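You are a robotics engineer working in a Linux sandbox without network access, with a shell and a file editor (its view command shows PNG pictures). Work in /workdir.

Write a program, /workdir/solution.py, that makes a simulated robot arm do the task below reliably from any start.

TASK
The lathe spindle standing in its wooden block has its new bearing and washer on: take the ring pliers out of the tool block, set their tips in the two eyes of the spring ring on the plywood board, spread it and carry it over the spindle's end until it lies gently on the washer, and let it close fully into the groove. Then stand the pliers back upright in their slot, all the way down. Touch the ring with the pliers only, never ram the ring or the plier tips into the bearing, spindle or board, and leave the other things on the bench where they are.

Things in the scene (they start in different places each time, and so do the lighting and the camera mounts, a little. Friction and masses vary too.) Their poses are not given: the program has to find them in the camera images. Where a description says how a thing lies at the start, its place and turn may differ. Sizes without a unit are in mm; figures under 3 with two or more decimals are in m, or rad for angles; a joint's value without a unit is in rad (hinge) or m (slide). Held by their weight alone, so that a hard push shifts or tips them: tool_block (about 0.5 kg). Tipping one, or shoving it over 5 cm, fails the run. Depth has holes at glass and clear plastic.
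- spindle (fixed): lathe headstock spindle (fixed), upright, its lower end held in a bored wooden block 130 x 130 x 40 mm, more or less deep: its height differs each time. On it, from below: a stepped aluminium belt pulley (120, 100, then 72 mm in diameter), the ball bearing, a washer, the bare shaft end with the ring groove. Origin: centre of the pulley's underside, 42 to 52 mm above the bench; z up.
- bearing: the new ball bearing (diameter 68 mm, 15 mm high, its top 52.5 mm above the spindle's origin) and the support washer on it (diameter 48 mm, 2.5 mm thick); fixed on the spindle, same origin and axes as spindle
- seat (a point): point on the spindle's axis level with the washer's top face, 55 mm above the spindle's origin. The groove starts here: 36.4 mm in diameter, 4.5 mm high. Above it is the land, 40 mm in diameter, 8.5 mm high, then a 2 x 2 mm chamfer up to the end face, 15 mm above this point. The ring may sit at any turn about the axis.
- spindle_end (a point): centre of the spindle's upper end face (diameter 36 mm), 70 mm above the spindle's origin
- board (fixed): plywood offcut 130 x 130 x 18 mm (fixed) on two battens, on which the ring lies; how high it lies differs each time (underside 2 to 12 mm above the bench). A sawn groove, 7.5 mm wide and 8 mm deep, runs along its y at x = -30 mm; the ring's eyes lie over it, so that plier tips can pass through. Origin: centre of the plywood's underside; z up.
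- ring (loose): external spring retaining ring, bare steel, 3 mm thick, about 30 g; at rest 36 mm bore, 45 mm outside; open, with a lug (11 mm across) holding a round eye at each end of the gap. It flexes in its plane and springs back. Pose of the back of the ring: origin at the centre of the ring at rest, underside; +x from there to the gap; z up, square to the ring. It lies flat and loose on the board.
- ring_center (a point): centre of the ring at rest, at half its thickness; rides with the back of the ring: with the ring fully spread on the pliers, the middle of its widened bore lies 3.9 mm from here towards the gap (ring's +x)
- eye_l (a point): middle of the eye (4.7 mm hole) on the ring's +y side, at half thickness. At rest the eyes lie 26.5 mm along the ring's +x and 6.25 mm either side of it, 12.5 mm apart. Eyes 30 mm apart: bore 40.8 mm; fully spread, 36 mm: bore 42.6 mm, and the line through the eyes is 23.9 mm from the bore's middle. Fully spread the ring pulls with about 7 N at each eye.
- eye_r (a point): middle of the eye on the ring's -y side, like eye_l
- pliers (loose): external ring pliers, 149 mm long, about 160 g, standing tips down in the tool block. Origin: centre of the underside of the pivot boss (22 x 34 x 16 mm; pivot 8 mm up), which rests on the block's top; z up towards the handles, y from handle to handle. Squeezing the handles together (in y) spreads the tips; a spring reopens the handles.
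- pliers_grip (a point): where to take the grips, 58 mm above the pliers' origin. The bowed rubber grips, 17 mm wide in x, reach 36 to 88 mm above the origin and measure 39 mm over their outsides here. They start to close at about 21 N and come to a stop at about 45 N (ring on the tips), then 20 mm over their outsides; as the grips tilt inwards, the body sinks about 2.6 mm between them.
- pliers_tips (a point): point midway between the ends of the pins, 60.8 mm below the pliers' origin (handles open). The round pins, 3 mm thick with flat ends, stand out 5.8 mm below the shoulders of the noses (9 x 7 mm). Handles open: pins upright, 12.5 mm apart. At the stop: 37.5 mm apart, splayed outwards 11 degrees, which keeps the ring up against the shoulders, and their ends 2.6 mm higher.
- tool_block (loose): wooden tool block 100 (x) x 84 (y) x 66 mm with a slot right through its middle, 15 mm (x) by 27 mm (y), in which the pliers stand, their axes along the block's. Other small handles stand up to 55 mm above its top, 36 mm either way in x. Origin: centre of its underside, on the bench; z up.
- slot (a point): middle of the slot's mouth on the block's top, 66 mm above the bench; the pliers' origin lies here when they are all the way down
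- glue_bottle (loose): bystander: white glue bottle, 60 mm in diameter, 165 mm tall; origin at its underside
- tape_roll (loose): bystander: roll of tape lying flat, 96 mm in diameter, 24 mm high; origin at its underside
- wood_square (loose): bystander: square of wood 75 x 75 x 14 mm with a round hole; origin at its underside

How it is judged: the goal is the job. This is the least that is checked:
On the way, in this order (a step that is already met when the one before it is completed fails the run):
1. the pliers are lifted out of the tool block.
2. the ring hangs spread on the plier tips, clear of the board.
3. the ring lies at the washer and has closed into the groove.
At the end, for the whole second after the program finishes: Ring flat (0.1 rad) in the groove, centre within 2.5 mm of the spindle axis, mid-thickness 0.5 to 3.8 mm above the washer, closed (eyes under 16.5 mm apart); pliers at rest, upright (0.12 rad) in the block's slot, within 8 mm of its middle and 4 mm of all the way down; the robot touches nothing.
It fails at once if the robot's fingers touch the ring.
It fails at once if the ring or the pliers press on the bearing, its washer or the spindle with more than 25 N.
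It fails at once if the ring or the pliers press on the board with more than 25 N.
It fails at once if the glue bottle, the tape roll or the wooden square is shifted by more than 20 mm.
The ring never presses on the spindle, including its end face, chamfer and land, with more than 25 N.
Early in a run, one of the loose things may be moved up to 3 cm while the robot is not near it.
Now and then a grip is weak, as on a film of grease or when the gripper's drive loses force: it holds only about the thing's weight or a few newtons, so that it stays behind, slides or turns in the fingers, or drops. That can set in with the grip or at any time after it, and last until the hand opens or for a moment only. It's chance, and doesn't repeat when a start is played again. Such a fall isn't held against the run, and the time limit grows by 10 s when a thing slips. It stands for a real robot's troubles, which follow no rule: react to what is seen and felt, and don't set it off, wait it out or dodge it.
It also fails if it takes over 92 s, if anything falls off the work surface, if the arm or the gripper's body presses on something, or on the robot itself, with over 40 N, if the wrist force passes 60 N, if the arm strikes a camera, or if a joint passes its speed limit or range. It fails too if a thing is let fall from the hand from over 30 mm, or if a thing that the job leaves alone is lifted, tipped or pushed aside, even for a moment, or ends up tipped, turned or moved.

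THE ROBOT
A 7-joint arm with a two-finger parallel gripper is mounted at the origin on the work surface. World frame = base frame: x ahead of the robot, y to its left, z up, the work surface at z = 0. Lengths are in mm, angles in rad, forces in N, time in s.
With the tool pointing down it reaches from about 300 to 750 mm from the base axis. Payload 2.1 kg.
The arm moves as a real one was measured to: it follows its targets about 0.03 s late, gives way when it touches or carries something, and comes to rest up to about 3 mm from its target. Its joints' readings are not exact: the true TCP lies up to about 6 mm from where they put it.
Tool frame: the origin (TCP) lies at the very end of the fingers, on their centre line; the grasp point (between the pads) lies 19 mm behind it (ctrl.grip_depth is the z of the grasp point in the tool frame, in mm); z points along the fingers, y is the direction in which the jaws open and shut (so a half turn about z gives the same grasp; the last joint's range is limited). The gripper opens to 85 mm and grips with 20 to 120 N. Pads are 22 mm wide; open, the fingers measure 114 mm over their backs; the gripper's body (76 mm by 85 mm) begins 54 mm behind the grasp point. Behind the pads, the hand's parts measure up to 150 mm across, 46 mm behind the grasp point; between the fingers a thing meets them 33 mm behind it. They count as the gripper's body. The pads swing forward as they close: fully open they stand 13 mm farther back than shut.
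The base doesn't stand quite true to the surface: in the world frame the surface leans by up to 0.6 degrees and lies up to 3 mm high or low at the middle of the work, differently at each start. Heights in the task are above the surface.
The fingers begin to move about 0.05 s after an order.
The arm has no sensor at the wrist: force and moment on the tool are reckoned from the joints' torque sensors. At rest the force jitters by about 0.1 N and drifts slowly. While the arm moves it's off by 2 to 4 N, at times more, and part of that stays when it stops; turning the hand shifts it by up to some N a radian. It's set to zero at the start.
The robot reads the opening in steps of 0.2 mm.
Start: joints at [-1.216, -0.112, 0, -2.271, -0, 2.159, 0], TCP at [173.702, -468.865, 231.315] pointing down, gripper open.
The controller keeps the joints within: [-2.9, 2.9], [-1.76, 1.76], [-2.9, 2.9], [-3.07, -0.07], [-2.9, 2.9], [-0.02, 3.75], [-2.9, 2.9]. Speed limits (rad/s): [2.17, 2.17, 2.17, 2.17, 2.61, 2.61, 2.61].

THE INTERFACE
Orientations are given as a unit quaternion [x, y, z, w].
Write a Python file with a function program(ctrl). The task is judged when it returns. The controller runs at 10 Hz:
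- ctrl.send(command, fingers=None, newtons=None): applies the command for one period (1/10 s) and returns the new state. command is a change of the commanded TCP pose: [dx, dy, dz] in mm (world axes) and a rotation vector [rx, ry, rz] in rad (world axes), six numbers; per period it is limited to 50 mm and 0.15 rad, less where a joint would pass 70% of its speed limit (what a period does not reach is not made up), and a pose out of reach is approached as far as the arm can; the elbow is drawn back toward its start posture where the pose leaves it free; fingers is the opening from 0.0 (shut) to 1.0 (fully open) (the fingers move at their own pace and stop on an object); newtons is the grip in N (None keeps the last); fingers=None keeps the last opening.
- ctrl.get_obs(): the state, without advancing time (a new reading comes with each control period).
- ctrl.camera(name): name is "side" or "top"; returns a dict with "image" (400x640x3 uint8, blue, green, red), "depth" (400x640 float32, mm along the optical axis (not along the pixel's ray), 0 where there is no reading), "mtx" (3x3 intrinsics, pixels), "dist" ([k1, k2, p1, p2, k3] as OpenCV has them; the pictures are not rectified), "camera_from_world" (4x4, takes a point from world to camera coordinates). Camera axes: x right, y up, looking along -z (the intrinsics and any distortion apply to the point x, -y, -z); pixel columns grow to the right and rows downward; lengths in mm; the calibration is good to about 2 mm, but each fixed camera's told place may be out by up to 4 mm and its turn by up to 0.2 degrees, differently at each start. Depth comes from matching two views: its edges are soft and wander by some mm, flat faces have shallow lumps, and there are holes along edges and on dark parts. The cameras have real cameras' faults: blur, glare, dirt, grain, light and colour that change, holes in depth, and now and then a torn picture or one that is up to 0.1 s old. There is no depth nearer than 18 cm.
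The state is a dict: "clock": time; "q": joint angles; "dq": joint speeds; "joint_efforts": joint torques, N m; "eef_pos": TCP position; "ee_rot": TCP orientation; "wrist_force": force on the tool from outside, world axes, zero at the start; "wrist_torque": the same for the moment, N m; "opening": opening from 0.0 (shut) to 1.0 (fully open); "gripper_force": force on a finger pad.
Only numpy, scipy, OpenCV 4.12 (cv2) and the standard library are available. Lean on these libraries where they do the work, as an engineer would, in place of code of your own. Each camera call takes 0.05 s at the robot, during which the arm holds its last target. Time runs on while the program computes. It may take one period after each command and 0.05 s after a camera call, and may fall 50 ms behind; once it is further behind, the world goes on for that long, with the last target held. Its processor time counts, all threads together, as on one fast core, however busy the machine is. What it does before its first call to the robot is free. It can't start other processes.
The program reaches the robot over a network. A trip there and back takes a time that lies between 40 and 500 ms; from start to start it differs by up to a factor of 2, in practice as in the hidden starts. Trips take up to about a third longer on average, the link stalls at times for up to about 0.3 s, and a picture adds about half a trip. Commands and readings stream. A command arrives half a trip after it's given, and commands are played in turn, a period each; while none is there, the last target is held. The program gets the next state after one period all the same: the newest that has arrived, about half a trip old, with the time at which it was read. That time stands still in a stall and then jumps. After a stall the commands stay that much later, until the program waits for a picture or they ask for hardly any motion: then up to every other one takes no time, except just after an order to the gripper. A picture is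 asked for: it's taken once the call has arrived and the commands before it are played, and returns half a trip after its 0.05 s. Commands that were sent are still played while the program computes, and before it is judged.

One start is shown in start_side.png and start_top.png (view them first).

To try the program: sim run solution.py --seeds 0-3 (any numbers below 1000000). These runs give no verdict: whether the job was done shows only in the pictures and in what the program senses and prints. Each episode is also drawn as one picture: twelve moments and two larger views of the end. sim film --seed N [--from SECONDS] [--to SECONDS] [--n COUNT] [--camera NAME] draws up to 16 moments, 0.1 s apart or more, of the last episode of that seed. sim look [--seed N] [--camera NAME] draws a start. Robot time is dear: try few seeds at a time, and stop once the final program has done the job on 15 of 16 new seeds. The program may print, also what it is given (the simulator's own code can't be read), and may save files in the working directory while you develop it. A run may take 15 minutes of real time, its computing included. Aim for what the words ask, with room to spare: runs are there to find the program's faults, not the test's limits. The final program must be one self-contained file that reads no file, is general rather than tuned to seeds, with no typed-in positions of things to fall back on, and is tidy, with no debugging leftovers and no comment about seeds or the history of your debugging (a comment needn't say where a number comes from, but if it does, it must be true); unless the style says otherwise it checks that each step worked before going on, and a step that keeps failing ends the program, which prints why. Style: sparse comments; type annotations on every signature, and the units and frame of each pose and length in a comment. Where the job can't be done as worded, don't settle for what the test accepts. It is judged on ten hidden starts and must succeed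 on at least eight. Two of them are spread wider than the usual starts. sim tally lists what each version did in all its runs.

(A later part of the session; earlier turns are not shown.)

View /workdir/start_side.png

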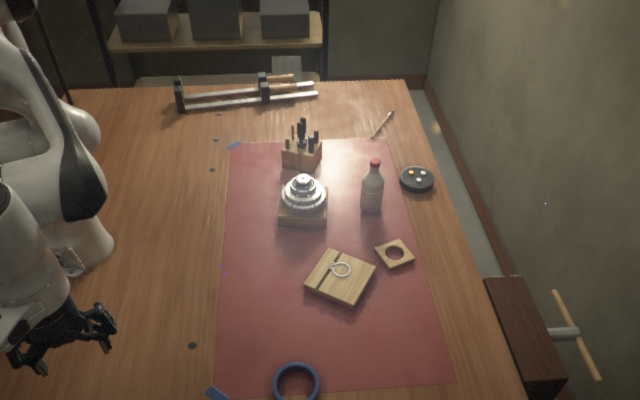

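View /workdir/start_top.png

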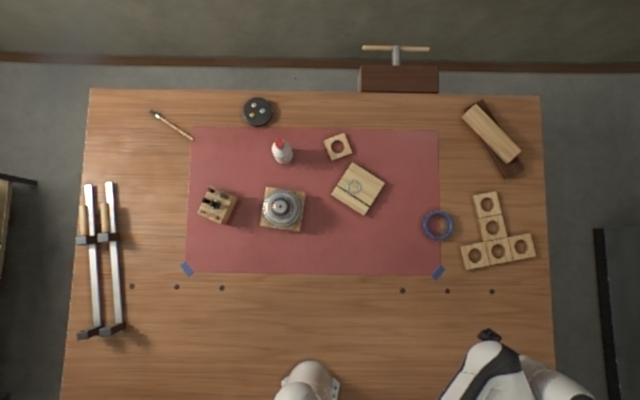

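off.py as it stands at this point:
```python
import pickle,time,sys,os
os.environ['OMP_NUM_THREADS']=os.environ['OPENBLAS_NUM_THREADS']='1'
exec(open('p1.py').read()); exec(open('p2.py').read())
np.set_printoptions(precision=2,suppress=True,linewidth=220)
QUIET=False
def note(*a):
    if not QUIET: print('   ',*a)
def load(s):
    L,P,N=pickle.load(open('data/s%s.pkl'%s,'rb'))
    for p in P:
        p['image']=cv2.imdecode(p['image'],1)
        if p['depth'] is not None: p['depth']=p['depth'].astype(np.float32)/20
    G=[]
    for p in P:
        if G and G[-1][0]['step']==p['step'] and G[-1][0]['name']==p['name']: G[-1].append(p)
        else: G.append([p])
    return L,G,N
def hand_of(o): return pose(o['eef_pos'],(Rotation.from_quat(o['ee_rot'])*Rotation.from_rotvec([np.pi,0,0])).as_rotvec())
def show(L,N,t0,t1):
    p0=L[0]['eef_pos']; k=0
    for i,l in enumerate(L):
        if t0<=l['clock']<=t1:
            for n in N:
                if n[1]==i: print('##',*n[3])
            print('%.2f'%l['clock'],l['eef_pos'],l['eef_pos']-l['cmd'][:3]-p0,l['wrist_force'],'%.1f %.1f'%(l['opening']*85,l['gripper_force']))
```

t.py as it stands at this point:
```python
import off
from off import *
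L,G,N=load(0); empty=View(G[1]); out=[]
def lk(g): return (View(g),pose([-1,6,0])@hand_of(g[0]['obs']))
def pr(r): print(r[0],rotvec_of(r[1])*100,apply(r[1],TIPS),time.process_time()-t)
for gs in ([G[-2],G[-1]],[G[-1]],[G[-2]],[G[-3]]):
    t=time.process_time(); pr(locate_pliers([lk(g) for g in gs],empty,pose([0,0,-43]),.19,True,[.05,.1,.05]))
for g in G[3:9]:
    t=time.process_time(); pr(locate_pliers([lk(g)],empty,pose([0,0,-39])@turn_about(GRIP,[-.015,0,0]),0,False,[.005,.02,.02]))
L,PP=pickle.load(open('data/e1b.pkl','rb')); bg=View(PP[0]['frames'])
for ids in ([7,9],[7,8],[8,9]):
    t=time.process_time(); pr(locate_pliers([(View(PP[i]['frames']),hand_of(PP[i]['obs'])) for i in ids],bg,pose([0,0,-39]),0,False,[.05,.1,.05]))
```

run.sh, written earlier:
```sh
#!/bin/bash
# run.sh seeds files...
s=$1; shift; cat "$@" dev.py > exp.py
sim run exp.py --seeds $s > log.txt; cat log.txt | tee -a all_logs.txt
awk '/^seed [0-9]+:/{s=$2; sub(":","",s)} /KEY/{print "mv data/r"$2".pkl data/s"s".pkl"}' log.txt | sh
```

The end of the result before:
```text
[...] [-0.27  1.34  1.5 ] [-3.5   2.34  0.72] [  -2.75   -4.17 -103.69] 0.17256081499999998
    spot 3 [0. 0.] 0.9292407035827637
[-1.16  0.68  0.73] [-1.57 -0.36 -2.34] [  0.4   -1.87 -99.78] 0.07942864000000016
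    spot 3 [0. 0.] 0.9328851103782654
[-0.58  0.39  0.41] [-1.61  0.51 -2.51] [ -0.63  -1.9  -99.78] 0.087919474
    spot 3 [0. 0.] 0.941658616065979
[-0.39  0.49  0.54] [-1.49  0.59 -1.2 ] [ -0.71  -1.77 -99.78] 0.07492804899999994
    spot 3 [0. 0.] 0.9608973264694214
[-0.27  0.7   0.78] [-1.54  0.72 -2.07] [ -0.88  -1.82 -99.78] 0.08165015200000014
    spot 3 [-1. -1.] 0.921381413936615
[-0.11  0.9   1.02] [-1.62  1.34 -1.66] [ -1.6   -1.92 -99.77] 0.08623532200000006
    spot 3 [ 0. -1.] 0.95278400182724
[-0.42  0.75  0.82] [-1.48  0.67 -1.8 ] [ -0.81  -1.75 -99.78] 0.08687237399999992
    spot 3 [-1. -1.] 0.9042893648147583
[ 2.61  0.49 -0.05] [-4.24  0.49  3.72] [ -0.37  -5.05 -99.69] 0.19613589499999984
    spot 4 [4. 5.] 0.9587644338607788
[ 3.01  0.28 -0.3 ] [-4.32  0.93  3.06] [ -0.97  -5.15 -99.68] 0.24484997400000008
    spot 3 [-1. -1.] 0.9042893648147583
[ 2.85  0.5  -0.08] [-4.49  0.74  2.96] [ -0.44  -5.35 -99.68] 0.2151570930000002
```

```bash
cd /workdir; cat > p2.py <<'E'

# ---------------------------------------------------------------- the arm

class Arm:
    """Motion of the hand, in the robot frame."""
    STROKE = 85.0

    def __init__(self, ctrl: Any) -> None:
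        self.ctrl = ctrl
        self.state = ctrl.get_obs()
        self.target = self.hand
        self.point = np.zeros(3)  # hand frame: the point that is steered
        self.fresh = True

    @property
    def hand(self) -> Array:
        turn = Rotation.from_quat(self.state["ee_rot"]) * Rotation.from_rotvec([np.pi, 0, 0])
        return pose(self.state["eef_pos"], turn.as_rotvec())

    @property
    def opening(self) -> float:
        return self.state["opening"] * self.STROKE

    @property
    def force(self) -> Array:
        return np.asarray(self.state["wrist_force"], float)

    @property
    def error(self) -> Array:
        return apply(self.target, self.point) - apply(self.hand, self.point)

    def step(self, target: Array | None = None, trim: Vector = (0, 0, 0), opening: float | None = None,
             newtons: float | None = None) -> None:
        """One period. The trim is commanded on top of the target, to make up for the arm's sag and friction."""
        target = self.target if target is None else target
        command = np.r_[target[:3, 3] - self.target[:3, 3] + trim, rotvec_of(target @ np.linalg.inv(self.target))]
        clock = self.state["clock"]
        self.state = self.ctrl.send(command, None if opening is None else opening / self.STROKE, newtons)
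        self.target, self.fresh = target, self.state["clock"] > clock + 0.03

    def wait(self, periods: int) -> None:
        for _ in range(periods):
            self.step()

    def trim(self) -> Array:
        return np.clip(0.35 * self.error, -1.5, 1.5) * self.fresh

    def settle(self, tolerance: float, patience: int = 12) -> None:
        self.wait(2)
        for _ in range(patience):
            if self.fresh and np.linalg.norm(self.error) < tolerance:
                return
            self.step(trim=self.trim())

    def glide(self, goal: Array, speed: float = 400.0) -> None:
        """Move the steered point along a straight line, at no more than speed mm/s."""
        start = self.target
        origin, turn = apply(start, self.point), rotvec_of(goal @ np.linalg.inv(start))
        shift = apply(goal, self.point) - origin
        length = np.linalg.norm(shift)
        count = int(np.ceil(10 * max(1.5 * length / speed, 1.5 * np.linalg.norm(turn) / 1.4, np.sqrt(length / 200), 0.1)))
        for t in np.arange(1, count + 1) / count:
            share = t * t * (3 - 2 * t)
            self.step(pose(share * shift) @ turn_about(origin, share * turn) @ start)

    def rise(self, height: float, speed: float = 250.0) -> None:
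        self.glide(pose(height * UP) @ self.target, speed)

    def arrive(self, goal: Array) -> None:
        """Glide, and make up whatever the controller cut from the commands."""
        for _ in range(3):
            self.glide(goal)
            self.rest()
            if np.linalg.norm(self.error) < 6 and np.linalg.norm(rotvec_of(goal @ np.linalg.inv(self.hand))) < 0.02:
                return
            self.target = self.hand
        raise Failure("the arm does not reach its goal")

    def rest(self) -> None:
        for _ in range(12):
            self.step()
            if self.fresh and np.abs(self.state["dq"]).max() < 0.02:
                return

    def press(self, depth: float, rate: float, limit: float = 4.0) -> float | None:
        """Sink by up to depth, at rate mm per period; the upward force once it passes the limit, else None."""
        free, floor = [self.force[2]], self.hand[2, 3] - depth
        for _ in range(int((depth + 8) / rate) + 8):
            self.step(pose(-rate * UP) @ self.target, self.trim() * [1, 1, 0])
            load = self.force[2] - np.median(free[-12:-3] or free[:1])
            if load > limit:
                return load
            if self.hand[2, 3] < floor:
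                break
            free.append(self.force[2])
        return None

    def look(self, name: str = "side", count: int = 3) -> View:
        frames = [self.ctrl.camera(name) for _ in range(count)]
        self.state = self.ctrl.get_obs()
        return View(frames)
E
cat > e3.py <<'E'

def program(ctrl):
    a=Arm(ctrl); top=a.look('top'); empty=a.look('side')
    T,B=Bench(top),Bench(empty); sp,bo,bl=T.find_spindle(),T.find_board(),T.find_block()
    bo2=B.fit_box(bo,(65,65),bo[3],[bo[2]]); bl2=B.fit_box(bl,(50,42),66,[bl[2]])
    board=locate_board(empty,B.frame(bo2,bo2[3],bo[2])); eyes=locate_ring(empty,board)
    end=locate_spindle(empty,B.frame(B.fit_spindle(sp),sp[2])); note('end',end[:3,3])
    slot=B.frame(bl2-[0,1.2,0,0],66,(bl[2]+bl2[2])/2); slot_t=T.frame(bl,66)
    # pinch
    a.step(opening=0,newtons=20); a.arrive(end@pose([0,0,70])); a.glide(end@pose([0,0,16])); a.rest()
    v=a.look(); off=locate_fingers(v,empty,a.hand); a.glide(pose(-off)@end@pose([0,0,10])); ld=a.press(20,.8)
    z=a.hand[2,3]+.03*ld; al=v.across(end[:3,3])[2]; off=off+al*(end[2,3]-z-off[2])/al[2]; C=pose(-off)@end; note('finger-vision centre',C[:3,3],off)
    a.glide(C@pose([0,0,6])); a.step(opening=54); a.wait(4); a.glide(C@pose([0,0,-12]))
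    for yaw in (0,1.57):
        a.glide(C@pose([0,0,-12],yaw*UP)); a.settle(.3); f=a.force; a.step(opening=0,newtons=30); a.wait(6)
        note('pinch',apply(np.linalg.inv(C),a.hand[:3,3]),a.opening,a.force-f); a.step(opening=54); a.wait(2)
    a.rise(110)
    a.step(opening=0,newtons=20); a.arrive(slot@pose([0,0,135])); 
    v=a.look(); o2=locate_fingers(v,empty,a.hand); al=v.across(slot[:3,3])[2]; off=o2+al*(off[2]-o2[2])/al[2]; note('off',off)
    G=pose([0,0,-39.]); a.step(opening=58); a.wait(2); a.glide(pose(-off)@slot@np.linalg.inv(G),200); a.settle(.5)
    a.step(opening=0,newtons=20); a.wait(5); note('held',a.opening); a.point=apply(G,TIPS)
    a.rise(150)
    def at(f,h,yaw=0): return pose(-off)@f@pose(h*UP-TIPS,yaw*UP)@np.linalg.inv(G)
    def look(): v=a.look(); return v,pose(off)@a.hand
    def measure(looks,ring,slack):
        nonlocal G,off
        d,G=locate_pliers(looks,empty,G,jaw_turn(a.opening),ring,slack); off=off+d; a.point=apply(G,TIPS); note('G',rotvec_of(G)*100,a.point,'off',off)
    def over(g):
        h=g.copy(); h[2,3]=a.target[2,3]; a.arrive(h); a.glide(g,250); a.rest()
    bore=eyes@pose([26.5,0,0])
    over(at(bore,22,-1.3)); l1=look(); a.glide(at(bore,22)); a.rest(); measure([l1,look()],False,[.05,.1,.04])
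    a.glide(at(bore,7)); ld=a.press(16,.8); tz=apply(np.linalg.inv(eyes),apply(pose(off)@a.hand@G,TIPS))[2]+.1*ld
    al=empty.across(eyes[:3,3])[2]; off=off-al*tz/al[2]; note('tz',tz,off)
    a.glide(at(bore,9)); a.glide(at(eyes@pose([-13,0,0]),10)); a.rest(); measure([look()],False,[.003,.01,.005])
    for dx,dy in ((0,0),(0,1.2),(0,-1.2),(1.2,0),(-1.2,0),(0,2.4),(0,-2.4)):
        f=eyes@pose([dx,dy,0]); a.glide(at(f,6)); a.settle(.4)
        ld=a.press(11,.6); t=apply(np.linalg.inv(eyes),apply(pose(off)@a.hand@G,TIPS)); note('tips',dx,dy,t,ld)
        if t[2]<0: break
        a.rise(5)
    a.step(opening=37.5)
    for o in np.arange(35.5,14,-2): a.step(pose([0,0,.25])@a.target,opening=o,newtons=60)
    a.wait(2); G=G@pose([0,0,-4.1]); a.rise(25,100); a.rise(140)
    def ring_at(x,y,h,yaw): return pose(-off)@end@pose([0,0,h],yaw*UP)@pose([x-BORE_SPREAD,y,3-RING_TOP])@np.linalg.inv(G)
    over(ring_at(0,0,40,.2)); l1=look(); Y=1.5; a.glide(ring_at(0,0,40,Y)); a.rest(); measure([l1,look()],True,[.03,.03,.04])
    a.glide(ring_at(BORE_SPREAD+8,19,9,Y)); ld=a.press(16,.8)
    tz=apply(np.linalg.inv(end),apply(pose(off)@a.hand@G,[0,-19,-58.7]))[2]+.06*ld
    al=empty.across(end[:3,3])[2]; off=off-al*tz/al[2]; note('tz',tz,off,'pliers-vision centre',(pose(-off)@end)[:3,3])
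    a.rise(10)
    for x,y in ((0,0),(0,2),(0,-2),(2,0),(-2,0)):
        a.glide(ring_at(x,y,5,Y)); a.settle(.4); note('try',x,y); ld=a.press(16,1.,6); a.wait(1)
        note('res',ld,apply(np.linalg.inv(end@pose(rotvec=Y*UP)),apply(pose(off)@a.hand@G,[BORE_SPREAD,0,RING_TOP-3])),a.force); a.look(count=1); a.glide(ring_at(x,y,6,Y),60)
    a.rise(30); a.rest(); measure([look()],True,[.03,.03,.03])
E
./run.sh 8 p1.py p2.py e3.py
```

```text
seed 8: ran (67.89 s, 1.59 s of it while the program computed)
  peaks (forces smoothed over 0.04 s; joint_speed as a share of its limit): {'wrist_N': 10.8, 'joint_speed': 0.7}
  printed:
    0.7 end [ 486.12 -218.47  118.08]
    6.3 spot fingers [0. 1.] 0.916
    8.1 finger-vision centre [ 486.43 -217.22  118.17] [-0.31 -1.25 -0.09]
    11.0 pinch [  0.1    0.34 -11.75] 38.274 [ 1.81 -1.96 -0.05]
    15.1 pinch [  1.19  -0.07 -11.61] 38.274 [-0.34 -0.61  1.86]
    20.0 spot fingers [-1.  1.] 0.957
    20.0 off [-3.25 -3.27 -0.09]
    22.4 held 38.054
    28.2 spot 3 [1. 0.] 0.933
    28.2 G [-0.98 -0.15  3.59] [  2.    -1.16 -99.79] off [-3.58 -3.12  0.12]
    30.0 tz 0.147 [-3.59 -2.95 -0.03]
    31.3 spot 3 [0. 0.] 0.981
    31.3 G [-0.99 -0.05  3.67] [  1.88  -1.17 -99.79] off [-3.44 -2.99 -0.1 ]
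    34.4 tips 0 0 [ 0.66  0.38 -3.11] 4.865
    45.1 spot 4 [ 1. -4.] 0.923
    45.1 G [-0.38  1.18  2.63] [   1.33   -0.48 -103.89] off [-1.17 -1.26  1.11]
    47.2 tz -0.585 [-1.13 -1.71  1.7 ] pliers-vision centre [ 487.26 -216.76  116.39]
    48.7 try 0 0
    50.7 res None [  0.07  -0.   -12.83] [ 9.51  9.36 -1.49]
    52.0 try 0 2
    54.0 res None [  0.2    2.38 -12.94] [ 7.97  7.61 -2.33]
    55.7 try 0 -2
    57.7 res None [  0.06  -2.06 -11.89] [ 8.61  8.3  -1.23]
    59.3 try 2 0
    61.3 res None [  2.01   0.09 -12.19] [ 8.19  9.09 -3.2 ]
    62.4 try -2 0
    64.3 res None [ -1.92   0.03 -12.15] [ 8.53  7.77 -0.91]
    65.8 spot 3 [0. 0.] 0.938
    65.8 G [ 0.88 -2.37  3.52] [   5.52    1.08 -103.86] off [-0.62 -2.36  1.16]
    KEY 58906
seed 8 drawn, picture: /workdir/pics/film_13_8.png
1 run
```

```bash
cd /workdir; cat > t.py <<'E'
from off import *
L,G,N=load(8); show(L,N,9.5,11.2); show(L,N,31,38); show(L,N,45.5,58)
out=[]
for g in G[4:]:
    v=View(g); H=hand_of(g[0]['obs']); u,w=np.round(v.project(apply(H,[10,0,-88]))).astype(int); r=24
    out.append(cv2.resize(v.image[w-r:w+r,u-r:u+r],(480,480),interpolation=cv2.INTER_CUBIC))
out+=[out[0]*0]*(-len(out)%4)
cv2.imwrite('pics/a.png',np.vstack([np.hstack(out[i:i+4]) for i in range(0,len(out),4)]))
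E
python3 t.py
```

View /workdir/pics/a.png

```text
9.55 [ 487.27 -217.41  106.49] [ 0.63 -1.24  0.49] [ 4.83  4.38 -2.14] 53.9 0.0
9.68 [ 486.71 -217.4   106.1 ] [ 0.39 -1.29  0.21] [ 5.41  3.53 -1.15] 53.9 0.0
9.78 [ 486.46 -217.4   105.92] [ 0.25 -1.34  0.01] [ 5.98  2.97 -0.91] 53.9 0.0
9.87 [ 486.43 -217.36  105.88] [ 0.25 -1.35 -0.12] [ 5.86  3.13 -0.71] 53.9 0.0
9.97 [ 486.45 -217.29  105.88] [ 0.29 -1.32 -0.22] [ 5.93  3.07 -0.78] 53.9 0.0
10.07 [ 486.46 -217.27  105.88] [ 0.33 -1.31 -0.33] [ 5.68  3.05 -0.76] 53.9 0.0
10.18 [ 486.45 -217.28  105.88] [ 0.35 -1.33 -0.43] [ 5.67  2.84 -0.72] 53.9 0.0
10.27 [ 486.47 -217.3   105.92] [ 0.39 -1.36 -0.49] [ 5.85  2.92 -0.6 ] 53.9 0.0
10.38 [ 486.52 -217.32  106.06] [ 0.44 -1.38 -0.35] [ 5.85  2.42 -0.63] 53.9 0.0
10.47 [ 486.54 -217.33  106.11] [ 0.47 -1.38 -0.3 ] [ 6.02  2.38 -0.85] 42.0 0.0
10.57 [ 486.45 -216.92  106.43] [ 0.37 -0.97  0.03] [ 8.19  1.13 -2.99] 38.3 34.8
10.68 [ 486.48 -216.91  106.43] [ 0.41 -0.97  0.02] [ 7.32  0.99 -0.94] 38.3 35.0
10.78 [ 486.48 -216.92  106.42] [ 0.4  -0.97  0.02] [ 7.7   1.18 -1.02] 38.3 35.0
10.88 [ 486.48 -216.92  106.42] [ 0.4  -0.98  0.01] [ 7.87  1.05 -0.81] 38.3 35.0
10.97 [ 486.48 -216.92  106.42] [ 0.4  -0.97  0.01] [ 7.65  0.96 -0.66] 38.3 35.1
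## pinch [  0.1    0.34 -11.75] 38.27388758782202 [ 1.81 -1.96 -0.05]
11.02 [ 486.48 -216.92  106.42] [ 0.4  -0.98  0.01] [ 7.75  1.35 -0.49] 38.3 35.1
11.02 [ 486.48 -216.92  106.42] [ 0.4  -0.98  0.01] [ 7.75  1.35 -0.49] 38.3 35.1
## spot 3 [0. 0.] 0.9805715084075928
## G [-0.99 -0.05  3.67] [  1.88  -1.17 -99.79] off [-3.44 -2.99 -0.1 ]
31.43 [440.62 249.65 134.58] [-4.03 -2.14  0.77] [ 5.16 -0.27 -3.3 ] 38.1 20.6
31.52 [443.56 249.14 133.86] [-7.16 -1.48  1.96] [ 4.83  1.84 -1.91] 38.1 20.6
31.62 [449.36 248.11 131.84] [-4.63 -1.88  0.98] [5.88 1.78 0.17] 38.1 20.6
31.73 [453.75 247.37 129.47] [-0.24 -2.62 -1.39] [ 8.31  0.7  -3.56] 38.1 20.6
31.82 [453.88 247.65 129.54] [-0.11 -2.34 -1.32] [ 6.96  0.05 -2.86] 38.1 20.6
31.93 [453.98 247.93 130.1 ] [ 0.2  -1.95 -1.11] [ 6.74 -0.32 -3.12] 38.1 20.6
32.02 [454.03 247.96 130.26] [ 0.52 -1.68 -1.1 ] [ 7.02 -0.23 -3.51] 38.1 20.6
32.12 [453.93 247.92 130.37] [ 0.72 -1.47 -1.09] [ 6.5   0.37 -3.5 ] 38.1 20.6
32.23 [453.48 247.69 130.48] [ 0.54 -1.46 -1.03] [ 6.33  0.24 -2.89] 38.1 20.6
32.33 [453.16 247.4  130.58] [ 0.33 -1.6  -0.95] [ 6.55  0.49 -2.93] 38.1 20.6
32.42 [453.05 247.23 130.57] [ 0.23 -1.73 -0.36] [ 6.01 -0.04 -3.23] 38.1 20.6
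32.52 [452.74 247.02 130.27] [-0.13 -1.97 -0.07] [ 4.41 -0.18 -2.9 ] 38.1 20.6
32.62 [452.4  246.84 129.97] [-0.64 -2.25  0.23] [ 4.36 -0.21 -3.73] 38.1 20.6
32.72 [452.32 246.8  129.85] [-1.04 -2.48  0.72] [ 4.13 -0.28 -3.17] 38.1 20.6
32.83 [452.47 246.9  129.33] [-1.23 -2.59  0.8 ] [ 5.09 -0.93 -2.73] 38.1 20.6
32.92 [452.63 246.99 128.34] [-1.35 -2.67  0.4 ] [ 4.27 -0.96 -3.67] 38.1 20.6
33.02 [452.78 247.07 127.59] [-1.42 -2.72  0.26] [ 4.47  0.18 -3.25] 38.1 20.6
33.12 [452.91 247.15 127.02] [-1.47 -2.75  0.29] [ 4.73  0.54 -2.47] 38.1 20.6
33.23 [453.   247.21 126.47] [-1.5  -2.76  0.34] [ 5.34  0.58 -3.15] 38.1 20.6
33.33 [453.09 247.26 125.81] [-1.49 -2.77  0.27] [ 4.69  0.3  -2.55] 38.1 20.6
33.42 [453.18 247.31 125.22] [-1.45 -2.77  0.28] [ 4.77  0.03 -2.07] 38.1 20.6
33.52 [453.26 247.36 124.67] [-1.39 -2.74  0.33] [ 5.12  0.42 -2.51] 38.1 20.6
33.62 [453.32 247.4  124.12] [-1.32 -2.71  0.38] [ 4.69 -0.47 -2.23] 38.1 20.6
33.72 [453.38 247.44 123.55] [-1.23 -2.67  0.41] [ 4.92 -0.29 -2.78] 38.1 20.6
33.83 [453.45 247.48 122.94] [-1.12 -2.62  0.41] [ 5.23 -0.65 -2.  ] 38.1 20.6
33.92 [453.5 247.5 122.4] [-1.   -2.56  0.47] [ 5.91 -1.21 -1.68] 38.1 20.6
34.02 [453.54 247.54 121.87] [-0.87 -2.49  0.54] [ 5.74 -1.41 -1.66] 38.1 20.6
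34.12 [453.7  247.61 121.55] [-0.62 -2.39  0.82] [ 5.99 -1.22 -0.92] 38.1 20.7
34.23 [453.74 247.59 121.53] [-0.41 -2.34  1.39] [ 5.49 -1.42 -0.24] 38.1 20.7
34.32 [453.76 247.61 121.48] [-0.21 -2.24  1.94] [ 5.55 -1.01  1.32] 38.1 20.8
34.42 [453.83 247.6  121.42] [ 0.06 -2.18  2.48] [ 4.92 -1.12  2.63] 38.1 20.9
## tips 0 0 [ 0.66  0.38 -3.11] 4.864598609211559
34.52 [453.91 247.6  121.38] [ 0.13 -2.18  2.45] [ 5.12 -0.74  3.7 ] 38.1 20.9
34.62 [454.03 247.67 121.52] [ 0.25 -2.12  2.33] [ 4.89 -1.04  3.84] 37.6 21.9
34.73 [454.17 247.9  121.81] [ 0.4  -1.89  2.38] [ 5.37 -0.94  6.66] 35.4 25.6
34.83 [454.36 248.05 122.18] [ 0.59 -1.73  2.5 ] [ 5.   -0.53  6.92] 33.4 26.8
34.92 [454.4  248.54 122.52] [ 0.62 -1.25  2.59] [5.39 0.24 6.5 ] 31.5 28.9
35.02 [454.49 248.87 122.81] [ 0.72 -0.91  2.63] [6.37 0.18 4.61] 30.1 29.4
35.12 [454.66 248.94 123.06] [ 0.89 -0.85  2.63] [6.71 0.93 7.12] 27.7 33.3
35.23 [454.75 249.04 123.26] [ 0.97 -0.75  2.58] [6.85 1.11 6.89] 25.7 36.0
35.32 [454.87 248.99 123.41] [ 1.09 -0.79  2.48] [7.18 0.5  5.32] 24.2 37.6
35.42 [454.9  249.04 123.53] [ 1.12 -0.75  2.34] [6.43 1.02 6.06] 21.8 42.7
35.52 [454.96 248.98 123.59] [ 1.18 -0.81  2.16] [6.5  0.83 5.49] 20.0 45.7
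35.62 [454.92 249.07 123.61] [ 1.14 -0.71  1.92] [6.74 0.7  3.61] 18.0 48.3
35.73 [454.95 249.07 123.68] [ 1.17 -0.71  2.  ] [6.22 0.81 4.61] 17.2 58.5
35.83 [454.95 249.08 123.69] [ 1.18 -0.71  2.  ] [6.42 0.64 4.91] 17.2 58.5
35.92 [454.93 249.06 123.82] [ 1.15 -0.72 -1.77] [6.56 1.27 1.65] 17.2 58.5
36.02 [454.02 248.22 124.73] [ 0.24 -1.56 -9.46] [ 5.63  0.47 -3.28] 17.2 58.5
36.12 [454.05 247.72 131.08] [  0.27  -2.06 -11.7 ] [ 6.09  3.48 -5.7 ] 17.2 58.6
36.22 [454.29 247.94 142.86] [ 0.51 -1.85 -3.83] [ 5.6   1.28 -1.96] 17.2 58.6
36.33 [453.43 247.69 149.03] [-0.34 -2.09 -2.46] [ 5.99  0.49 -1.18] 17.2 58.6
36.42 [453.65 247.67 150.64] [ -0.13  -2.11 -13.71] [ 6.11  1.28 -5.02] 17.2 58.6
36.52 [454.92 248.15 162.21] [  1.14  -1.64 -20.77] [ 5.45  0.46 -5.53] 17.2 58.6
36.62 [455.23 248.32 183.25] [  1.46  -1.46 -21.82] [ 7.31 -0.18 -3.3 ] 17.2 58.6
36.72 [454.36 247.94 208.5 ] [  0.58  -1.85 -19.8 ] [ 5.16 -0.38 -1.32] 17.2 58.6
36.83 [454.04 247.74 232.93] [  0.26  -2.04 -17.46] [ 5.02  0.88 -3.28] 17.2 58.6
36.92 [454.38 247.84 252.08] [  0.6   -1.95 -16.93] [7.73 1.27 1.31] 17.2 58.6
37.02 [454.29 247.81 272.08] [ 0.52 -1.97 -9.8 ] [ 6.46  2.42 -3.32] 17.2 58.6
37.12 [453.85 247.66 284.15] [ 0.07 -2.12 -2.53] [5.92 1.78 0.29] 17.2 58.6
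37.22 [453.69 247.41 287.35] [-0.19  1.79  0.66] [ 7.36  0.6  -1.3 ] 17.2 58.6
37.32 [453.77 244.06 285.69] [-0.4  10.29 -0.99] [ 6.32  1.54 -3.52] 17.2 58.6
37.42 [454.45 231.29 284.51] [-0.18 16.1  -2.17] [ 6.84  2.24 -4.05] 17.2 58.6
37.52 [455.36 211.88 285.73] [ 0.13 21.03 -0.95] [ 6.57  1.17 -2.16] 17.2 58.6
37.62 [455.79 183.19 286.75] [-0.16 21.49  0.06] [ 4.72  0.65 -1.87] 17.2 58.6
37.73 [456.12 153.14 286.33] [-0.65 24.44 -0.35] [ 4.75  2.77 -2.67] 17.2 58.6
37.82 [456.98 122.2  286.05] [-0.67 29.37 -0.63] [ 5.58  2.46 -3.32] 17.2 58.6
37.92 [458.05  85.45 286.22] [-0.54 30.41 -0.47] [ 5.56  3.67 -2.12] 17.2 58.6
45.57 [ 485.53 -235.76  253.33] [ 3.67 -8.52  6.02] [ 8.25  8.33 -1.15] 17.2 58.6
45.67 [ 480.67 -227.37  244.08] [ 4.44 -9.18  6.32] [ 9.87  8.47 -3.62] 17.2 58.6
45.77 [ 474.19 -217.79  233.71] [ 2.68 -7.19  3.96] [ 7.06  9.14 -3.31] 17.2 58.6
45.86 [ 469.6  -211.28  226.93] [ 0.07 -3.86  0.53] [ 9.39  7.84 -3.27] 17.2 58.6
45.96 [ 468.01 -208.86  224.27] [-1.61 -1.88 -1.32] [ 9.53  8.86 -2.06] 17.2 58.6
46.07 [ 468.33 -208.88  224.34] [-1.86 -1.48 -0.46] [10.39  8.19 -1.63] 17.2 58.6
46.17 [ 468.43 -208.95  224.2 ] [-2.16 -1.14  0.21] [10.88  8.62 -1.78] 17.2 58.6
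46.27 [ 468.7  -209.27  223.27] [-2.25 -1.09  0.07] [10.52  9.01 -2.98] 17.2 58.6
46.37 [ 469.06 -209.73  222.01] [-2.16 -1.28 -0.39] [11.01  9.23 -3.33] 17.2 58.6
46.46 [ 469.37 -209.97  221.28] [-2.   -1.43 -0.32] [10.62  8.84 -3.26] 17.2 58.6
46.57 [ 469.57 -210.01  220.72] [-1.84 -1.46 -0.07] [ 9.55  9.37 -2.93] 17.2 58.6
46.66 [ 469.72 -210.04  220.19] [-1.66 -1.5   0.2 ] [10.14 10.26 -2.53] 17.2 58.6
46.76 [ 469.88 -210.15  219.49] [-1.42 -1.62  0.3 ] [10.88  9.83 -1.83] 17.2 58.6
46.87 [ 470.01 -210.24  218.79] [-1.16 -1.76  0.4 ] [ 9.71  9.73 -2.04] 17.2 58.6
46.97 [ 470.02 -210.25  218.45] [-1.   -1.85  0.85] [ 9.69 10.86 -0.88] 17.2 58.7
47.06 [ 469.99 -210.26  218.27] [-0.85 -1.96  1.47] [ 9.47 10.65  0.43] 17.2 58.8
47.17 [ 469.98 -210.28  218.02] [-0.69 -2.07  2.03] [ 9.52 10.73  1.79] 17.2 58.9
## tz -0.5847167586769884 [-1.13 -1.71  1.7 ] pliers-vision centre [ 487.26 -216.76  116.39]
47.26 [ 469.98 -210.29  217.91] [-0.68 -2.08 -0.68] [ 9.51 10.75  1.71] 17.2 58.9
47.37 [ 470.1  -210.31  218.43] [-0.56 -2.1  -4.97] [ 9.95  9.96 -3.28] 17.2 58.6
47.47 [ 470.56 -210.41  221.05] [-0.11 -2.2  -4.95] [ 8.94 10.02 -3.41] 17.2 58.6
47.56 [ 470.51 -210.51  224.75] [-1.89  1.1  -0.81] [ 8.72 10.73 -1.82] 17.2 58.6
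47.66 [ 471.31 -212.97  225.88] [-5.21  6.76  1.35] [ 7.8  11.23 -1.87] 17.2 58.6
47.77 [ 474.97 -221.49  223.82] [-6.48  7.92  0.52] [ 8.33 11.6  -3.15] 17.2 58.6
47.87 [ 480.8  -233.12  221.4 ] [-4.78  4.4  -0.87] [ 9.65 10.07 -2.15] 17.2 58.6
47.96 [ 485.24 -241.17  219.91] [-2.08 -0.24 -1.92] [ 8.88  8.79 -0.49] 17.2 58.6
48.07 [ 486.99 -243.89  219.75] [-0.32 -2.96 -2.09] [ 9.15  8.57 -2.46] 17.2 58.6
48.17 [ 486.97 -243.37  220.26] [-0.34 -2.44 -1.58] [ 8.59  9.86 -1.93] 17.2 58.6
48.26 [ 487.02 -243.16  220.32] [ 0.09 -2.53 -1.72] [ 8.74  9.73 -2.65] 17.2 58.6
48.37 [ 486.98 -243.02  220.42] [ 0.44 -2.6  -1.8 ] [ 8.31  9.88 -2.5 ] 17.2 58.6
48.47 [ 486.83 -242.78  220.82] [ 0.66 -2.53 -1.55] [ 8.78  9.95 -3.09] 17.2 58.6
48.57 [ 486.42 -242.64  221.13] [ 0.57 -2.46 -1.25] [ 8.32 10.34 -3.53] 17.2 58.6
48.67 [ 485.96 -242.53  221.08] [ 0.28 -2.37 -1.2 ] [ 8.46  8.96 -3.16] 17.2 58.6
## try 0 0
48.77 [ 485.77 -242.44  220.91] [ 0.09 -2.26 -0.36] [ 8.3   8.82 -2.74] 17.2 58.6
48.87 [ 485.34 -242.22  220.4 ] [-0.41 -1.97  0.12] [ 7.96  8.01 -2.89] 17.2 58.6
48.96 [ 484.75 -241.96  219.71] [-1.27 -1.55  0.44] [ 7.86  7.91 -3.02] 17.2 58.6
49.06 [ 484.66 -241.93  219.18] [-1.87 -1.24  0.91] [ 7.75  8.39 -2.4 ] 17.2 58.6
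49.16 [ 485.04 -242.13  218.24] [-2.03 -1.15  0.97] [ 6.96  8.98 -2.47] 17.2 58.6
49.27 [ 485.5  -242.4   216.61] [-1.96 -1.22  0.34] [ 7.39  9.   -1.46] 17.2 58.6
49.36 [ 485.88 -242.61  215.53] [-1.83 -1.31  0.26] [ 7.39  9.98 -1.54] 17.2 58.6
49.47 [ 486.16 -242.74  214.69] [-1.65 -1.41  0.41] [ 8.48 11.23 -2.82] 17.2 58.6
49.57 [ 486.37 -242.83  213.91] [-1.45 -1.51  0.63] [ 7.69 11.3  -2.15] 17.2 58.6
49.66 [ 486.56 -242.91  213.08] [-1.19 -1.63  0.8 ] [ 9.61 11.75 -1.92] 17.2 58.6
49.77 [ 486.56 -242.91  211.98] [-1.07 -1.7   0.7 ] [ 9.44 11.73 -2.33] 17.2 58.6
49.87 [ 486.38 -242.82  210.97] [-1.13 -1.66  0.69] [ 8.45 10.12 -1.66] 17.2 58.6
49.97 [ 486.24 -242.73  210.01] [-1.22 -1.6   0.74] [ 8.34 10.38 -1.9 ] 17.2 58.6
50.07 [ 486.18 -242.7   209.02] [-1.27 -1.57  0.75] [ 8.24 10.02 -1.59] 17.2 58.6
50.17 [ 486.18 -242.71  207.99] [-1.28 -1.57  0.72] [ 8.39 10.12 -2.89] 17.2 58.6
50.26 [ 486.21 -242.73  207.07] [-1.26 -1.58  0.8 ] [ 7.94 10.47 -3.41] 17.2 58.6
50.36 [ 486.22 -242.73  206.08] [-1.25 -1.58  0.8 ] [ 7.49 10.   -2.77] 17.2 58.6
50.46 [ 486.22 -242.73  205.09] [-1.25 -1.58  0.81] [ 8.33  9.23 -1.73] 17.2 58.6
50.57 [ 486.22 -242.73  204.01] [-1.25 -1.58  0.73] [ 8.82  9.49 -0.89] 17.2 58.6
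50.67 [ 486.22 -242.73  203.03] [-1.24 -1.58 -0.24] [ 9.51  9.36 -1.49] 17.2 58.6
## res None [  0.07  -0.   -12.83] [ 9.51  9.36 -1.49]
50.92 [ 486.31 -242.77  202.73] [-1.16 -1.62 -2.63] [ 9.08  9.63 -1.81] 17.2 58.6
51.01 [ 486.9  -243.05  203.7 ] [-0.57 -1.9  -6.61] [ 9.75  9.31 -3.86] 17.2 58.6
51.12 [ 487.47 -243.4   208.98] [-0.   -2.25 -7.26] [ 8.08  8.95 -3.99] 17.2 58.6
51.21 [ 487.27 -243.26  215.78] [-0.2  -2.11 -5.42] [ 8.67  9.06 -2.94] 17.2 58.6
51.32 [ 487.12 -243.03  221.68] [-0.35 -1.88 -1.6 ] [ 9.24 10.31 -0.88] 17.2 58.6
51.42 [ 486.88 -242.96  222.59] [ 0.41 -1.88 -0.19] [ 9.12 10.21 -1.87] 17.2 58.6
51.51 [ 486.09 -242.97  221.85] [ 0.62 -1.96 -0.43] [ 8.19  9.64 -2.88] 17.2 58.6
51.61 [ 485.12 -242.95  220.91] [-0.36 -1.94 -1.37] [ 9.38 10.01 -3.77] 17.2 58.6
51.72 [ 485.06 -242.87  220.91] [-0.41 -1.86 -1.37] [ 9.62 10.25 -3.49] 17.2 58.6
51.81 [ 485.17 -242.76  221.12] [ 0.01 -1.82 -1.14] [ 9.18  9.84 -2.94] 17.2 58.6
51.92 [ 485.01 -242.83  221.13] [ 0.22 -1.93 -1.03] [ 9.69 10.1  -2.73] 17.2 58.6
52.02 [ 484.51 -242.79  220.97] [ 0.02 -1.96 -1.09] [ 9.39 10.51 -2.72] 17.2 58.6
## try 0 2
52.12 [ 484.08 -242.61  220.83] [-0.3  -1.83 -0.23] [ 9.65 10.19 -2.26] 17.2 58.6
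52.22 [ 483.78 -242.42  220.14] [-0.64 -1.6   0.07] [10.14  9.65 -3.02] 17.2 58.6
52.31 [ 483.58 -242.32  219.3 ] [-1.01 -1.4   0.24] [ 9.54  8.61 -3.39] 17.2 58.6
52.42 [ 483.45 -242.29  218.63] [-1.35 -1.24  0.56] [ 8.69  9.77 -3.14] 17.2 58.6
52.51 [ 483.58 -242.37  217.9 ] [-1.48 -1.18  0.84] [ 9.45 10.41 -2.11] 17.2 58.6
52.61 [ 483.92 -242.55  216.71] [-1.34 -1.26  0.65] [ 9.18  9.79 -1.7 ] 17.2 58.6
52.72 [ 484.35 -242.74  215.59] [-1.   -1.41  0.53] [ 8.69  9.49 -0.9 ] 17.2 58.7
52.82 [ 484.53 -242.85  214.88] [-0.74 -1.56  0.82] [ 9.49 10.6  -1.13] 17.2 58.7
52.92 [ 484.59 -242.96  214.2 ] [-0.53 -1.74  1.14] [10.19 10.08 -0.83] 17.2 58.8
53.02 [ 484.49 -242.99  213.53] [-0.43 -1.9   1.47] [10.72  8.72 -1.58] 17.2 58.7
53.11 [ 484.34 -242.84  212.15] [-0.41 -1.89  1.09] [11.46  8.63 -3.23] 17.2 58.7
53.22 [ 484.31 -242.8   210.64] [-0.32 -1.95  0.58] [12.53  9.2  -3.06] 17.2 58.7
53.31 [ 484.23 -242.76  209.94] [-0.27 -2.    0.88] [12.41  8.81 -3.96] 17.2 58.7
53.42 [ 484.13 -242.69  209.12] [-0.28 -2.    1.06] [12.46  9.21 -2.72] 17.2 58.8
53.52 [ 484.07 -242.66  208.04] [-0.27 -2.02  0.98] [11.8   9.88 -3.4 ] 17.2 58.8
53.61 [ 484.04 -242.65  207.04] [-0.24 -2.05  0.97] [10.58  9.76 -3.18] 17.2 58.8
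53.72 [ 484.01 -242.62  205.99] [-0.23 -2.06  0.93] [10.59  8.68 -2.04] 17.2 58.8
53.81 [ 483.97 -242.6   205.14] [-0.23 -2.07  1.08] [ 9.03  8.45 -1.93] 17.2 58.8
53.91 [ 483.94 -242.58  204.14] [-0.24 -2.08  1.08] [ 9.02  8.13 -3.06] 17.2 58.8
54.02 [ 483.62 -242.4   202.94] [-0.55 -1.9  -0.12] [ 7.97  7.61 -2.33] 17.2 58.6
## res None [  0.2    2.38 -12.94] [ 7.97  7.61 -2.33]
54.24 [ 483.3  -242.17  202.46] [-0.87 -1.67 -2.68] [ 8.57  7.68 -1.53] 17.2 58.7
54.34 [ 483.96 -242.44  203.71] [-0.21 -1.95 -6.39] [ 9.11  9.01 -4.1 ] 17.2 58.6
54.43 [ 483.94 -242.34  207.37] [-0.24 -1.84 -8.66] [10.27  9.03 -5.85] 17.2 58.8
54.54 [ 485.12 -242.34  216.01] [ 0.94 -1.84 -4.97] [ 7.99  8.52 -2.89] 17.2 59.6
54.63 [ 483.86 -242.08  221.59] [-0.32 -1.58 -1.47] [ 8.17 10.15 -1.42] 17.2 59.6
54.73 [ 483.71 -242.17  222.93] [-2.46 -1.54  0.38] [ 8.    8.97 -2.41] 17.2 59.6
54.84 [ 484.69 -241.75  221.7 ] [-3.47 -0.97 -0.35] [ 6.76  8.88 -2.55] 17.2 59.6
54.94 [ 486.93 -242.08  220.91] [-1.24 -1.29 -1.13] [ 8.89  8.81 -2.01] 17.2 59.6
55.04 [ 487.42 -242.36  220.8 ] [-0.74 -1.58 -1.25] [ 8.08  9.2  -1.55] 17.2 59.6
55.13 [ 487.44 -242.37  220.82] [-0.9  -1.39 -1.24] [ 7.9   9.09 -1.83] 17.2 59.6
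55.23 [ 487.45 -242.41  220.85] [-1.05 -1.24 -1.21] [ 7.99  9.5  -1.7 ] 17.2 59.6
55.34 [ 487.54 -242.57  221.01] [-1.12 -1.23 -1.04] [ 7.77 10.09 -1.73] 17.2 59.6
55.44 [ 487.61 -242.71  221.14] [-1.18 -1.26 -0.84] [ 7.37  9.5  -1.52] 17.2 59.6
55.53 [ 487.61 -242.75  221.16] [-1.26 -1.23 -0.72] [ 7.23  9.32 -1.77] 17.2 59.6
55.63 [ 487.6  -242.74  221.12] [-1.34 -1.18 -0.65] [ 7.27  9.23 -1.64] 17.2 59.6
55.73 [ 487.64 -242.77  220.98] [-1.4  -1.16 -0.68] [ 7.26  9.36 -1.84] 17.2 59.6
## try 0 -2
55.83 [ 487.68 -242.81  220.8 ] [-1.44 -1.16  0.13] [ 7.41  9.61 -1.35] 17.2 59.6
55.93 [ 487.55 -242.75  220.06] [-1.65 -1.06  0.4 ] [ 8.21  8.9  -1.33] 17.2 59.6
56.03 [ 487.66 -242.81  218.98] [-1.7  -1.05  0.32] [ 8.85  9.6  -0.67] 17.2 59.6
56.13 [ 488.04 -243.    218.03] [-1.48 -1.17  0.37] [ 9.52  8.79 -1.82] 17.2 59.6
56.24 [ 488.27 -243.12  217.1 ] [-1.26 -1.3   0.44] [ 9.36  9.68 -1.65] 17.2 59.6
56.34 [ 488.45 -243.22  216.29] [-1.03 -1.44  0.63] [ 8.3   9.76 -1.47] 17.2 59.6
56.38 [ 488.46 -243.23  215.99] [-0.9  -1.52  1.33] [ 7.93 10.05 -1.66] 17.2 59.6
56.38 [ 488.46 -243.23  215.99] [-0.78 -1.6   2.33] [ 7.93 10.05 -1.66] 17.2 59.6
56.64 [ 488.26 -243.13  214.22] [-0.98 -1.5   1.56] [ 8.86  9.67 -2.27] 17.2 59.6
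56.73 [ 488.15 -243.07  213.8 ] [-1.04 -1.49  2.14] [ 9.3   8.77 -2.15] 17.2 59.6
56.83 [ 488.04 -243.02  212.57] [-1.14 -1.46  1.9 ] [ 9.57  8.51 -1.42] 17.2 59.6
56.94 [ 488.07 -243.05  211.2 ] [-1.14 -1.49  1.54] [ 8.83  8.4  -1.07] 17.2 59.6
57.03 [ 488.07 -243.05  210.39] [-1.17 -1.5   1.73] [ 9.46  7.91 -2.01] 17.2 59.6
57.14 [ 488.03 -243.03  209.46] [-1.22 -1.49  1.8 ] [ 9.28  7.91 -1.85] 17.2 59.6
57.23 [ 488.02 -242.98  208.5 ] [-1.27 -1.46  1.84] [ 9.56  8.09 -2.89] 17.2 59.6
57.33 [ 488.02 -242.94  207.44] [-1.31 -1.41  1.78] [ 8.08  8.15 -3.24] 17.2 59.6
57.43 [ 488.01 -242.9   206.47] [-1.37 -1.34  1.81] [10.06  8.06 -3.66] 17.2 59.6
57.53 [ 488.01 -242.88  205.52] [-1.42 -1.27  1.86] [ 9.01  7.56 -3.04] 17.2 59.6
57.63 [ 488.16 -242.96  204.73] [-1.33 -1.3   2.06] [ 8.73  8.41 -2.23] 17.2 59.7
57.74 [ 488.24 -243.01  203.94] [-1.25 -1.35  1.27] [ 8.61  8.3  -1.23] 17.2 59.7
```

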